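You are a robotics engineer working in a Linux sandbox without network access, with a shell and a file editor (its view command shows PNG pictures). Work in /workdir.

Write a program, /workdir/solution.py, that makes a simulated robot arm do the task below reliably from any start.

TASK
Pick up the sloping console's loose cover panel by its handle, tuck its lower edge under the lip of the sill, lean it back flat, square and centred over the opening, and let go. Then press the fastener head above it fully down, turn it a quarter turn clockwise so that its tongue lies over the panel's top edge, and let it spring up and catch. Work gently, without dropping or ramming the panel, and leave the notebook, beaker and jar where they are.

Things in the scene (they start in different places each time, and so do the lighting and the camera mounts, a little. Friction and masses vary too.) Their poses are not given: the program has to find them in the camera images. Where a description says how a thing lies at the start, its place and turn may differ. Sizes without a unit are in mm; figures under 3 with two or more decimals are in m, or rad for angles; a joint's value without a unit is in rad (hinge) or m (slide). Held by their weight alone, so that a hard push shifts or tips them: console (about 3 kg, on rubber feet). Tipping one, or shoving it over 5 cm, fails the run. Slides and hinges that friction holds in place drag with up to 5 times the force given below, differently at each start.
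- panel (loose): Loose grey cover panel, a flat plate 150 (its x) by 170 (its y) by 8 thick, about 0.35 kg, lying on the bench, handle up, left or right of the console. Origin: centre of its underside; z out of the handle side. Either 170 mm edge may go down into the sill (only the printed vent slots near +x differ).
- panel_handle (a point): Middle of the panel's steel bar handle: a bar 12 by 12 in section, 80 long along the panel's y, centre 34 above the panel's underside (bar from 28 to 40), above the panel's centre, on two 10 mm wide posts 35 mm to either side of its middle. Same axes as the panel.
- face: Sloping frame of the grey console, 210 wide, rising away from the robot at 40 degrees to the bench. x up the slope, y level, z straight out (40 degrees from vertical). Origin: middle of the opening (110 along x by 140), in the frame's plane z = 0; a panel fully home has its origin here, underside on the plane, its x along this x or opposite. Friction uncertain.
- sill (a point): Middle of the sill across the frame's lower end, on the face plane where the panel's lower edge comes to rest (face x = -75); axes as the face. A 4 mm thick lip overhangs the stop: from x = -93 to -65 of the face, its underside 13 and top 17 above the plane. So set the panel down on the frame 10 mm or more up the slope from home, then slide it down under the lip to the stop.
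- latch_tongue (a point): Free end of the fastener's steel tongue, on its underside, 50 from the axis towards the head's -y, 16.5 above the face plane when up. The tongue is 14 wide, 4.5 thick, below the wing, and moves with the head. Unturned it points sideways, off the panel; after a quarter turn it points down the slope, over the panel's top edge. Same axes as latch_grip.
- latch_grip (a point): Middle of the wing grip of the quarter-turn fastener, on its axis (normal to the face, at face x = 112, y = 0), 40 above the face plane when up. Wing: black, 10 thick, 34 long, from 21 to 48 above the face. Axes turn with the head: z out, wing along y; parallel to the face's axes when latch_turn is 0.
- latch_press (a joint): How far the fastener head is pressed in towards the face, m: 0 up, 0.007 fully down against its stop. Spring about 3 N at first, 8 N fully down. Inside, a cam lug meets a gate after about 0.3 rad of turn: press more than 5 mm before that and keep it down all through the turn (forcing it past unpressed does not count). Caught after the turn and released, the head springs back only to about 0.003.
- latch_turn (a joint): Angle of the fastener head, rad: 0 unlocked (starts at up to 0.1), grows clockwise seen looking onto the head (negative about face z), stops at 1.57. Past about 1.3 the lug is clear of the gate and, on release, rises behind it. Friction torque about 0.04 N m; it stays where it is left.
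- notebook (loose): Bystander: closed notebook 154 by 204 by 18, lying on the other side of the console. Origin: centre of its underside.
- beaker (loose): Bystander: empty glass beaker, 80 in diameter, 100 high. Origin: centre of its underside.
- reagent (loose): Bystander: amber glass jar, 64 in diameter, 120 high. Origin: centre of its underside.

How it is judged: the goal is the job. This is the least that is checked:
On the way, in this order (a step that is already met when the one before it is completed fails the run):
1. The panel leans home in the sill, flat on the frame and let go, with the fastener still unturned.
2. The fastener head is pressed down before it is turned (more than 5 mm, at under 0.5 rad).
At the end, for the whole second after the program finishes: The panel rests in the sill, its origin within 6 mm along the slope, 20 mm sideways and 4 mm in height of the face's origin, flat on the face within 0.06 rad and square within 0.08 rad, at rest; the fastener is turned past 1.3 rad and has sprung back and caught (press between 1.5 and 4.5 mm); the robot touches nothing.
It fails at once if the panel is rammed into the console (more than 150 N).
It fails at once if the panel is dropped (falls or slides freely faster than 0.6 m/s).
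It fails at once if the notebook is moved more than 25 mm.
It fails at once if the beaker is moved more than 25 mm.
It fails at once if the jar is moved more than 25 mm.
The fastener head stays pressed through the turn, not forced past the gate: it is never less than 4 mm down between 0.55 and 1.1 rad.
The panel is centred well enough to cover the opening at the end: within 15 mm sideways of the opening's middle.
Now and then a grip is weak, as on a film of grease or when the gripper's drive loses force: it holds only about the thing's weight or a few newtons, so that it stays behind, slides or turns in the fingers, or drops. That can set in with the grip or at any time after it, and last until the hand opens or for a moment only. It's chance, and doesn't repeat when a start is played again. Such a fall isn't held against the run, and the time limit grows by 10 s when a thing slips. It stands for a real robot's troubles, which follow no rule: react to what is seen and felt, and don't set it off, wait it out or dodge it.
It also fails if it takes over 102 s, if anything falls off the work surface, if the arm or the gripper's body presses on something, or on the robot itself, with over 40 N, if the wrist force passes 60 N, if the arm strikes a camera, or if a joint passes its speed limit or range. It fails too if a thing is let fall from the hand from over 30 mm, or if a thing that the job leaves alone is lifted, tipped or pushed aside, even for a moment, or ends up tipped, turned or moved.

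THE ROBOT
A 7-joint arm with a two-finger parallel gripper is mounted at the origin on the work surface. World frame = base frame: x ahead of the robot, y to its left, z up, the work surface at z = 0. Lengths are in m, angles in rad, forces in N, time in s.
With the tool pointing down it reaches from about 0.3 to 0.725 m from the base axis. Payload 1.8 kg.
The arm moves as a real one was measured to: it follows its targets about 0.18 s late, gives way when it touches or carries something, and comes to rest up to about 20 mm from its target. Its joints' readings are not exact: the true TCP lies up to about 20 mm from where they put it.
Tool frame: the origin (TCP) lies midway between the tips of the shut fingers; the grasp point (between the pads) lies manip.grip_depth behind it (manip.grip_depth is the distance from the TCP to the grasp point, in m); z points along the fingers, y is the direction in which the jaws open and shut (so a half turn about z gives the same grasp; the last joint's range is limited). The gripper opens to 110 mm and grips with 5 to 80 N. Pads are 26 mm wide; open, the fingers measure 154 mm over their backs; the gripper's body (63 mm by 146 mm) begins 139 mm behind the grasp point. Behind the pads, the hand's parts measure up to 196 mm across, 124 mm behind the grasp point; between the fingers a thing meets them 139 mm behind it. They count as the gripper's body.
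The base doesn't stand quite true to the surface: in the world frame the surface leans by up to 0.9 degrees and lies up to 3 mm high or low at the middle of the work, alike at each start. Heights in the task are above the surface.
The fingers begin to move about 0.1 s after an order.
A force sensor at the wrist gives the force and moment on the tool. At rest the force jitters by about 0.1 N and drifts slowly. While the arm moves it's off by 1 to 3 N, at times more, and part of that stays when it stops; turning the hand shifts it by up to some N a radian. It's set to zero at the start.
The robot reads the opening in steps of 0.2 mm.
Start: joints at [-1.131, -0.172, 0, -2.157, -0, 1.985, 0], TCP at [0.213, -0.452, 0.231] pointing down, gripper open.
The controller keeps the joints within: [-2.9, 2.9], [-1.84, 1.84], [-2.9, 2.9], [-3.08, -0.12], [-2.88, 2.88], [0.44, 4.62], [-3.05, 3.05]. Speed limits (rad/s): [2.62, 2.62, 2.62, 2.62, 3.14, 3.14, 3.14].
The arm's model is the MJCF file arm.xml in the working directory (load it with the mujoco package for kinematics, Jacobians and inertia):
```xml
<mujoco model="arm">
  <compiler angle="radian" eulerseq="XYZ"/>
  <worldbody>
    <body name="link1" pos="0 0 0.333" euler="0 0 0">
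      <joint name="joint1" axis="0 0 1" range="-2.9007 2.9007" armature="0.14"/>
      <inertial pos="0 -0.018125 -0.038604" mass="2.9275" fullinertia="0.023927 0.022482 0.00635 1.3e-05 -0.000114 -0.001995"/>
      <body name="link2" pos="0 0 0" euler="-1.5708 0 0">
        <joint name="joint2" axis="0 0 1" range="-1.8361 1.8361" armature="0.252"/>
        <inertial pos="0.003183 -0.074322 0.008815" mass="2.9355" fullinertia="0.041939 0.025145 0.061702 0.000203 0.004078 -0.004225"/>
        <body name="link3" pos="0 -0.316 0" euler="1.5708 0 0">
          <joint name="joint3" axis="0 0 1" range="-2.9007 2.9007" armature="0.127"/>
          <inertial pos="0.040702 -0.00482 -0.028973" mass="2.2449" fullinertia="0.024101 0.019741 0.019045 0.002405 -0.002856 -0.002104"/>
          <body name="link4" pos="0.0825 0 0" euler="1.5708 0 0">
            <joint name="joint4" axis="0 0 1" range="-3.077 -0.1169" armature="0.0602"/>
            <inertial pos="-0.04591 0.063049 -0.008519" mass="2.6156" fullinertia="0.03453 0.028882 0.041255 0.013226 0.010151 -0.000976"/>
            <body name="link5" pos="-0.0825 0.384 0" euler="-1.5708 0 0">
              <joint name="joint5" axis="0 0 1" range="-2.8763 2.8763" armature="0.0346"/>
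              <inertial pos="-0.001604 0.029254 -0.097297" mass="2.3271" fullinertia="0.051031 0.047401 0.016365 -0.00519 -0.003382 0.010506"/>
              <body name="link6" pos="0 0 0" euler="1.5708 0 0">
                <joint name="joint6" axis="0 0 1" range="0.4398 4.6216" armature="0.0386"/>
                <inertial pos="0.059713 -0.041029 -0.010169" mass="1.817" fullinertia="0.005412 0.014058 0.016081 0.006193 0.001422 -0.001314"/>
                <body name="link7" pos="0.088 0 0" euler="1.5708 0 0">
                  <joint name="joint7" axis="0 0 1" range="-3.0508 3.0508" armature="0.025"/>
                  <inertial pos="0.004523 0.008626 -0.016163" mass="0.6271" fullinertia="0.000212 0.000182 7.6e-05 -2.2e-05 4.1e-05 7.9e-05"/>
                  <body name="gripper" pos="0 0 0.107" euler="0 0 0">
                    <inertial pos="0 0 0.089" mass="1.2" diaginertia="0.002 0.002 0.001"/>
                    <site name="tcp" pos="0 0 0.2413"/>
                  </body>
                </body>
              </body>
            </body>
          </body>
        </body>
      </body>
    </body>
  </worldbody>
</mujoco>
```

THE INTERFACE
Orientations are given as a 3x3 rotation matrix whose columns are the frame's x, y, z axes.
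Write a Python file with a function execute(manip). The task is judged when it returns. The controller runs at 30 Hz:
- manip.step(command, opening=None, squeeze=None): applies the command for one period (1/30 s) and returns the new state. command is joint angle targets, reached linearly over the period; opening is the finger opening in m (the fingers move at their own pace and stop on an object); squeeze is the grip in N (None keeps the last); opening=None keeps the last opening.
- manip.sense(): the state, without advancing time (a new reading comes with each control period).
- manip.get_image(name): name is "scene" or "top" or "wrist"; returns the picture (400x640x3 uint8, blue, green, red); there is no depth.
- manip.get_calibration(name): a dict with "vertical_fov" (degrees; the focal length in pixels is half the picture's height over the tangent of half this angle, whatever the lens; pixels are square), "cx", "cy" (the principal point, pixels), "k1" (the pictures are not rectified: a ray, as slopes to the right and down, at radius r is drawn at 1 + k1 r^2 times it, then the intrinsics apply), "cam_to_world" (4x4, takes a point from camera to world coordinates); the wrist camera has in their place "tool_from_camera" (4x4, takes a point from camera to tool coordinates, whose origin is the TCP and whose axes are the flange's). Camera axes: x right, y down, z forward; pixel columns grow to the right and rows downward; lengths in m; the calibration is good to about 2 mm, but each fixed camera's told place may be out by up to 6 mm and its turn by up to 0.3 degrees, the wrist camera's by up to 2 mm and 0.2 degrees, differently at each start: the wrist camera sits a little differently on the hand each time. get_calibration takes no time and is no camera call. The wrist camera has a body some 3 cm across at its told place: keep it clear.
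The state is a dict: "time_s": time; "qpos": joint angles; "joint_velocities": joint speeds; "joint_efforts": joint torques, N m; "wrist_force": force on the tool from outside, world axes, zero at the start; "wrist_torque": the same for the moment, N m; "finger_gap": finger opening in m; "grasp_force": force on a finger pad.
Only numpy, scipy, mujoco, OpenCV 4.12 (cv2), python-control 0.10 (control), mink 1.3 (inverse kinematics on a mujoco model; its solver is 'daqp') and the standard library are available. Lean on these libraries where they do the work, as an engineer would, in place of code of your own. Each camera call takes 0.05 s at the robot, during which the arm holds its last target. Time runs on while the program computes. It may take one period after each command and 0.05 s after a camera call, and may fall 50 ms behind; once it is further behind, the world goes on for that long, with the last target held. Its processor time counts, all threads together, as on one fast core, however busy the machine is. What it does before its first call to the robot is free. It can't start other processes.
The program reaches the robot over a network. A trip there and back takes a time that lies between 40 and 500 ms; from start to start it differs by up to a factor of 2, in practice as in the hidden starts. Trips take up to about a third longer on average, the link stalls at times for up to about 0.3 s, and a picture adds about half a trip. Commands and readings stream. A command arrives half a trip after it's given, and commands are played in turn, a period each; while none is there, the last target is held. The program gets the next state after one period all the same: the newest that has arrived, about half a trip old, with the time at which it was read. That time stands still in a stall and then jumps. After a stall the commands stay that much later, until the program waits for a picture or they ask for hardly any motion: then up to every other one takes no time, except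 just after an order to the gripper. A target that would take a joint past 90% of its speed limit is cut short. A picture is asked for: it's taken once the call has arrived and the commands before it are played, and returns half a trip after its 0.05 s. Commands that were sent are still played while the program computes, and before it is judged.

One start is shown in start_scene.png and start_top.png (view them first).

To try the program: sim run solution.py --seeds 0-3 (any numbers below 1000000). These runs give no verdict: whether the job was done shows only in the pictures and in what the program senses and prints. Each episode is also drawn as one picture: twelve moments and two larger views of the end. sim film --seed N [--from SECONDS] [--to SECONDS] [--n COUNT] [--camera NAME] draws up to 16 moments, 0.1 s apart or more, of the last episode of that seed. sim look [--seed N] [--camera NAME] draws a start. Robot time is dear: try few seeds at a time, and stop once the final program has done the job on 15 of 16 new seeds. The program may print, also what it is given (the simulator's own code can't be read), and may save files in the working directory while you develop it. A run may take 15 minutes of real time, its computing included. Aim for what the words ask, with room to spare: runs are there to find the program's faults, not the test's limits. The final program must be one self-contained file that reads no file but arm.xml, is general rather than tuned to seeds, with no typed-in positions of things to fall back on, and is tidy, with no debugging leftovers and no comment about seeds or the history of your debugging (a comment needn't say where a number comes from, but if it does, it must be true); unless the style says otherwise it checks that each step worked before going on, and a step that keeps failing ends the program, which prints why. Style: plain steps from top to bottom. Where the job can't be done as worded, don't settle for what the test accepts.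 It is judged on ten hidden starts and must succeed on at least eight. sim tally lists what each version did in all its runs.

View /workdir/start_scene.png

View /workdir/start_top.png

```bash
cd /workdir; ls -la; sim --help; sim run --help; sim look --help; sim film --help; nproc; python3 --version
```

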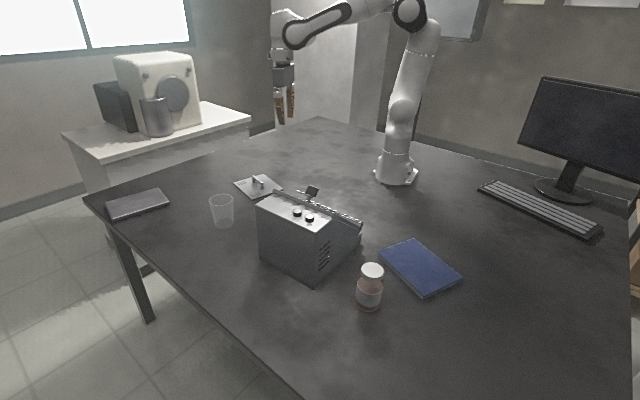

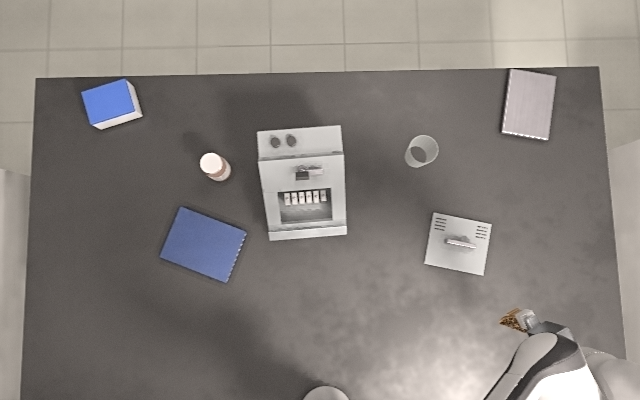

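```text
total 620
drwxr-xr-x  3 agent agent   4096 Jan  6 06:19 .
drwxr-xr-x 23 root  root    4096 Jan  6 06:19 ..
-rw-r--r--  1 agent agent   2518 Jan  1  1970 arm.xml
drwxr-xr-x  2 agent agent   4096 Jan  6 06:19 pics
-rw-r--r--  1 agent agent 326010 Jan  1  1970 start_scene.png
-rw-r--r--  1 agent agent 289818 Jan  1  1970 start_top.png
usage: sim [-h] {run,look,film,tally} ...

positional arguments:
  {run,look,film,tally}

options:
  -h, --help            show this help message and exit
usage: sim run [-h] [--seeds SEEDS] [--film] program

positional arguments:
  program

options:
  -h, --help     show this help message and exit
  --seeds SEEDS
  --film
usage: sim look [-h] [--seed SEED] [--camera CAMERA]

options:
  -h, --help       show this help message and exit
  --seed SEED
  --camera CAMERA
usage: sim film [-h] [--seed SEED] [--from START] [--to STOP] [--n N]
                [--camera CAMERA]

options:
  -h, --help       show this help message and exit
  --seed SEED
  --from START
  --to STOP
  --n N
  --camera CAMERA
4
Python 3.13.15
```

```bash
cd /workdir; for s in 0 1 2 3 4 5; do sim look --seed $s --camera top; done; sim look --seed 0 --camera wrist; sim look --seed 0; ls -la pics; sim tally
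```

```text
picture: /workdir/pics/look_1.png
picture: /workdir/pics/look_2.png
picture: /workdir/pics/look_3.png
picture: /workdir/pics/look_4.png
picture: /workdir/pics/look_5.png
picture: /workdir/pics/look_6.png
picture: /workdir/pics/look_7.png
picture: /workdir/pics/look_8.png
total 2384
drwxr-xr-x 2 agent agent   4096 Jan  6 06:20 .
drwxr-xr-x 3 agent agent   4096 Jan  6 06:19 ..
-rw-r--r-- 1 agent agent 292632 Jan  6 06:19 look_1.png
-rw-r--r-- 1 agent agent 291300 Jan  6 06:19 look_2.png
-rw-r--r-- 1 agent agent 296574 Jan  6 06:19 look_3.png
-rw-r--r-- 1 agent agent 289172 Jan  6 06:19 look_4.png
-rw-r--r-- 1 agent agent 287751 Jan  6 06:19 look_5.png
-rw-r--r-- 1 agent agent 293637 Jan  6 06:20 look_6.png
-rw-r--r-- 1 agent agent 328933 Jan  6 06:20 look_7.png
-rw-r--r-- 1 agent agent 334214 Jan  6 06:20 look_8.png
no runs yet
```

```bash
cd /workdir; python3 -c "
import cv2,numpy as np
I=[cv2.imread(f'pics/look_{i}.png') for i in range(1,9)]
print([i.shape for i in I])
cv2.imwrite('m.png',np.vstack([np.hstack(I[i:i+2]) for i in range(0,8,2)]))
cv2.imwrite('z.png',cv2.resize(cv2.imread('start_top.png')[110:290,240:510],None,fx=5,fy=5,interpolation=cv2.INTER_CUBIC))
"
```

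View /workdir/m.png

View /workdir/z.png

```text
[(400, 640, 3), (400, 640, 3), (400, 640, 3), (400, 640, 3), (400, 640, 3), (400, 640, 3), (400, 640, 3), (400, 640, 3)]
```

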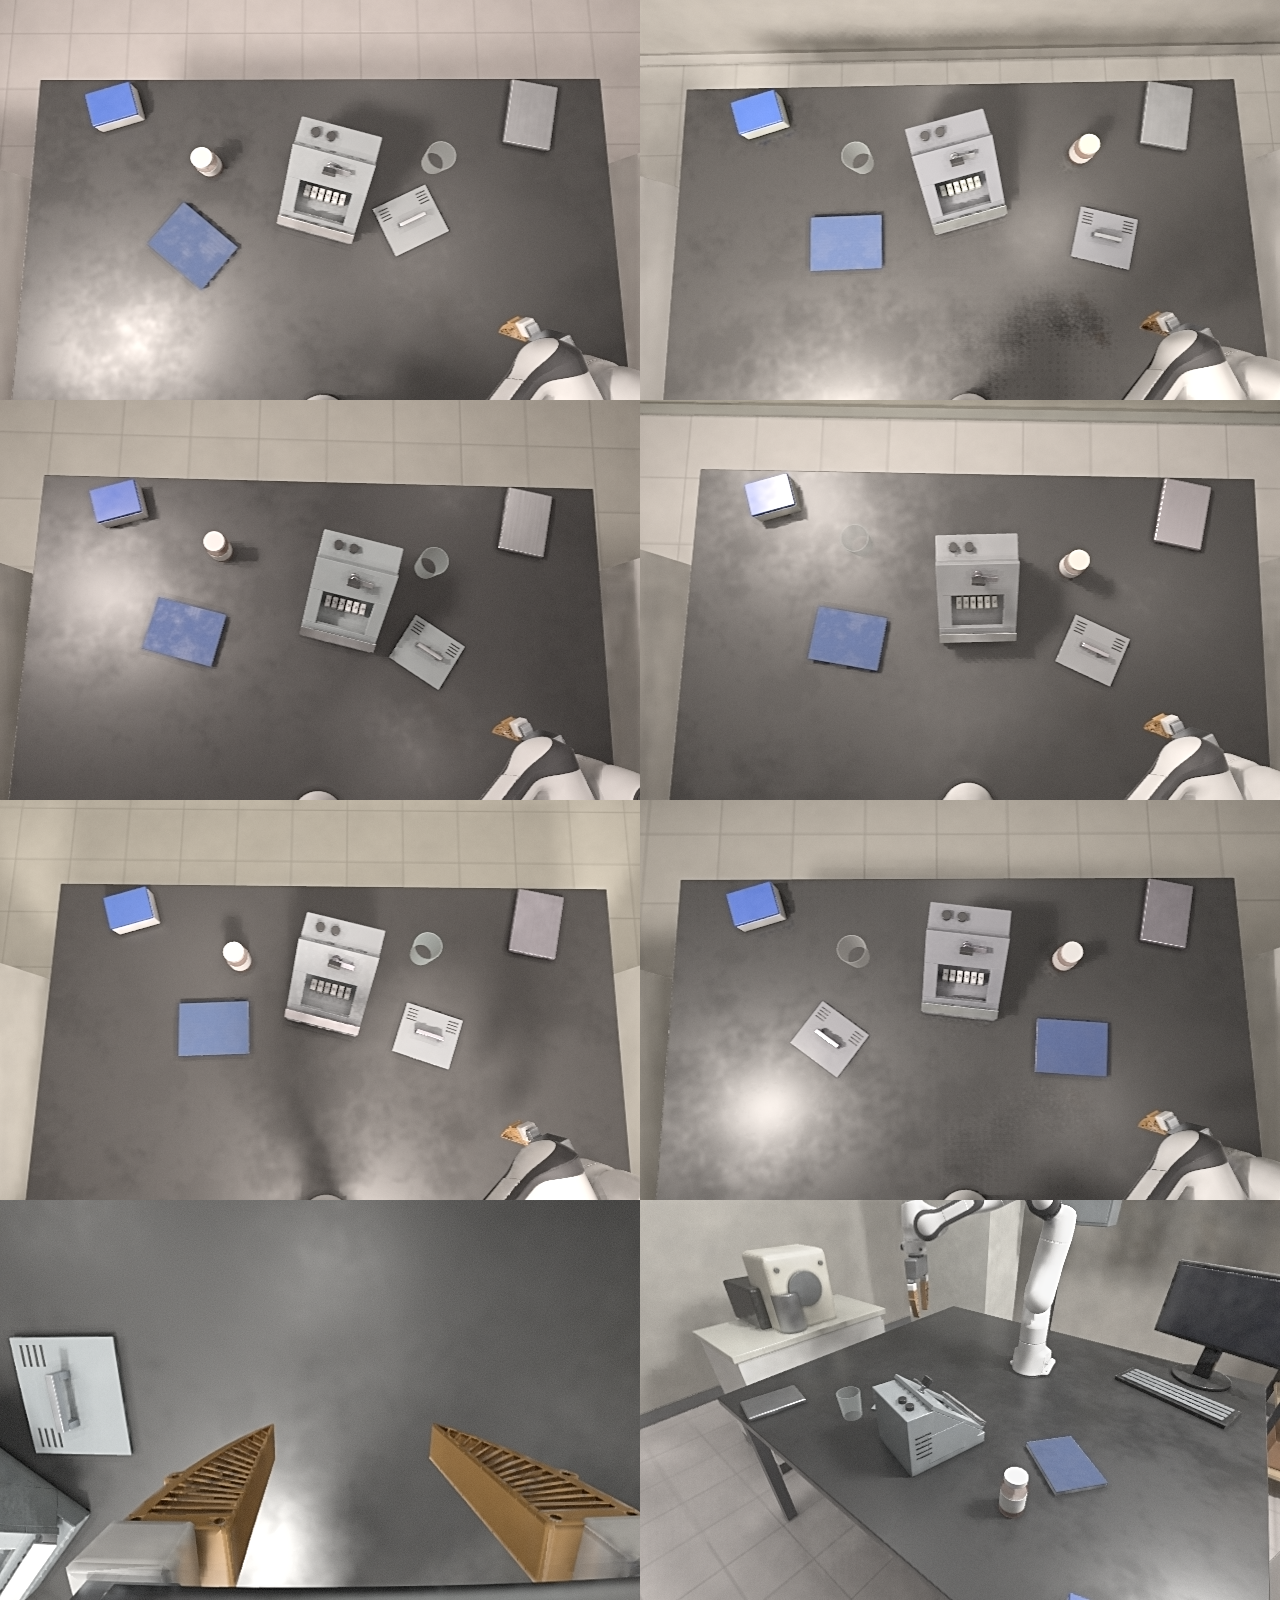

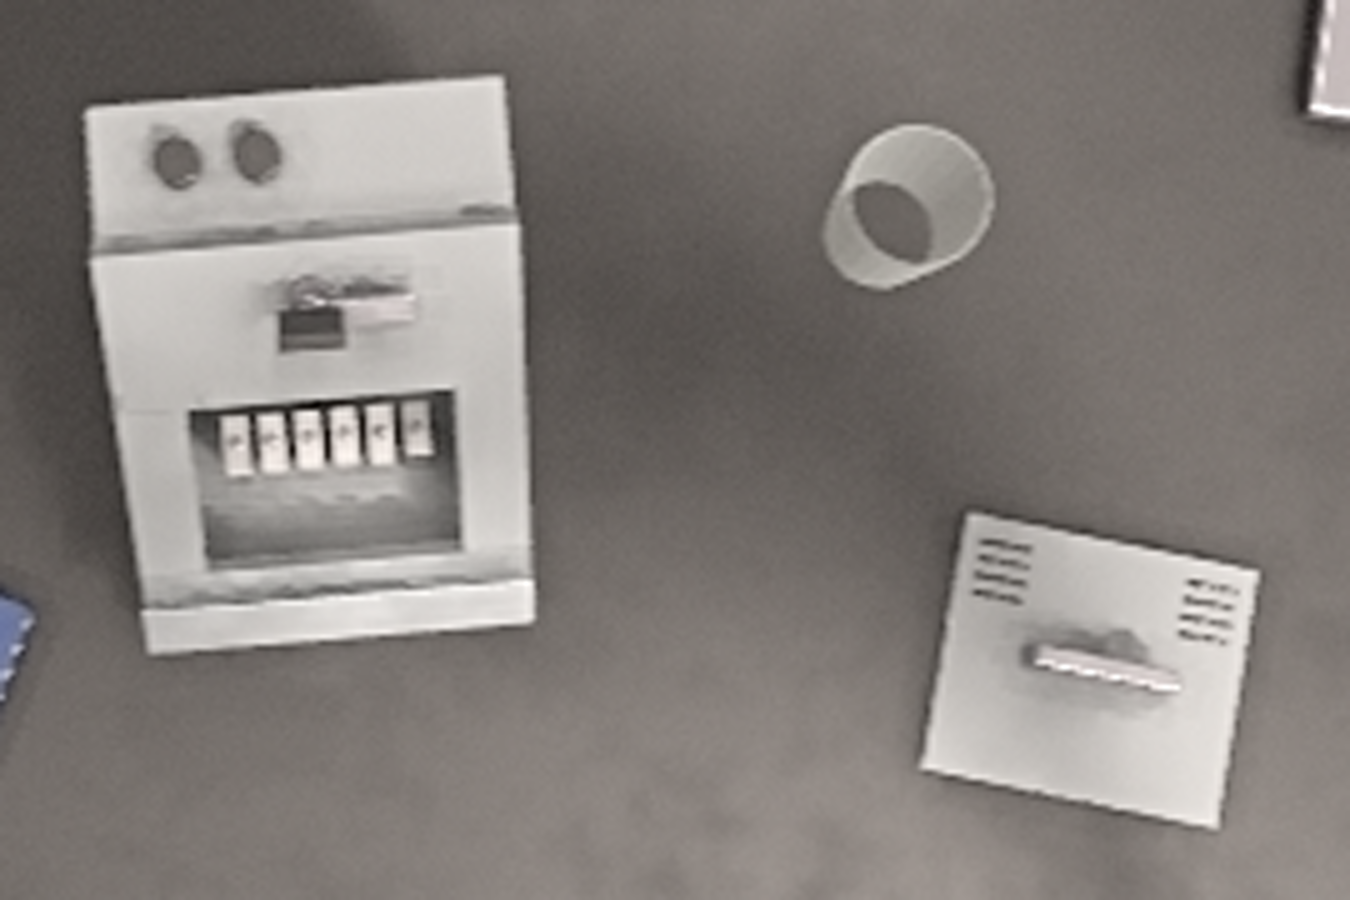

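```bash
cd /workdir; mkdir -p d; cat > p0.py <<'E'
import numpy as np, pickle, time
def execute(manip):
    print([a for a in dir(manip) if not a.startswith('_')], manip.grip_depth)
    o={}
    print(manip.sense())
    for n in ('top','scene','wrist'):
        o[n]=(manip.get_image(n),manip.get_calibration(n)); print(n,o[n][1],manip.sense()['time_s'])
    pickle.dump(o,open('d/p0.pkl','wb'))
E
time sim run p0.py --seeds 0; ls d; sim tally
```

```text
seed 0: ran (1.93 s)
  peaks (forces smoothed over 0.04 s; joint_speed as a share of its limit): {'wrist_N': 0.05, 'joint_speed': 0.0}
  printed:
    ['IKError', 'get_calibration', 'get_image', 'grip_depth', 'sense', 'step'] 0.0189
    {'time_s': 0.0, 'qpos': array([-1.13100319e+00, -1.64138394e-01,  6.34434811e-06, -2.15618568e+00,
            2.08191742e-06,  1.98540344e+00,  6.39096002e-06]), 'joint_velocities': array([-1.93749459e-03, -6.43325401e-04, -1.66022029e-03, -6.15715643e-05,
            9.89635136e-04,  2.90946972e-03,  5.65524690e-04]), 'joint_efforts': array([ -0.18784354, -28.68738978,  -0.38680907,  25.5771857 ,
             0.75268328,   2.7019421 ,  -0.08707282]), 'wrist_force': array([0., 0., 0.]), 'wrist_torque': array([-0.00244455, -0.00158122, -0.00367698]), 'grasp_force': 0.0, 'finger_gap': 0.110442}
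    top {'vertical_fov': 48.568648977701564, 'cx': 319.0411886001394, 'cy': 200.49475523567767, 'k1': 0.001619543285178866, 'cam_to_world': array([[-0.00738526, -0.98862406,  0.15022628,  0.41668184],
           [-0.99993322,  0.00596575, -0.00989759,  0.01950992],
           [ 0.00888878, -0.15028934, -0.9886021 ,  1.27753776],
           [ 0.        ,  0.        ,  0.        ,  1.        ]])} 0.1667
    scene {'vertical_fov': 63.742374456561805, 'cx': 311.79495803157255, 'cy': 201.48736396221227, 'k1': -0.010073395958458468, 'cam_to_world': array([[-0.62369376,  0.44017407, -0.64595115,  1.21515826],
           [ 0.78165768,  0.3468041 , -0.51839964,  0.53817253],
           [-0.00416758, -0.82823529, -0.560365  ,  0.69688543],
           [ 0.        ,  0.        ,  0.        ,  1.        ]])} 0.375
    wrist {'vertical_fov': 62.14340592560353, 'cx': 316.5882567852489, 'cy': 204.88398744659457, 'k1': -0.04802757461916673, 'tool_from_camera': array([[-2.46125454e-04, -9.71543471e-01, -2.36861188e-01,
             7.83051748e-02],
           [ 9.99999904e-01, -1.53127052e-04, -4.11024886e-04,
            -2.52587517e-02],
           [ 3.63058689e-04, -2.36861267e-01,  9.71543416e-01,
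            -2.21549289e-01],
           [ 0.00000000e+00,  0.00000000e+00,  0.00000000e+00,
             1.00000000e+00]])} 0.5833
1 run
p0.pkl
version 1, p0.py: 1 runs, on seeds 0; peak wrist force 0 N, highest fall 0 mm, largest shift of a thing to be left alone 0 mm
The program as it stands hasn't run.

real	0m5.502s
user	0m0.031s
sys	0m0.023s
```

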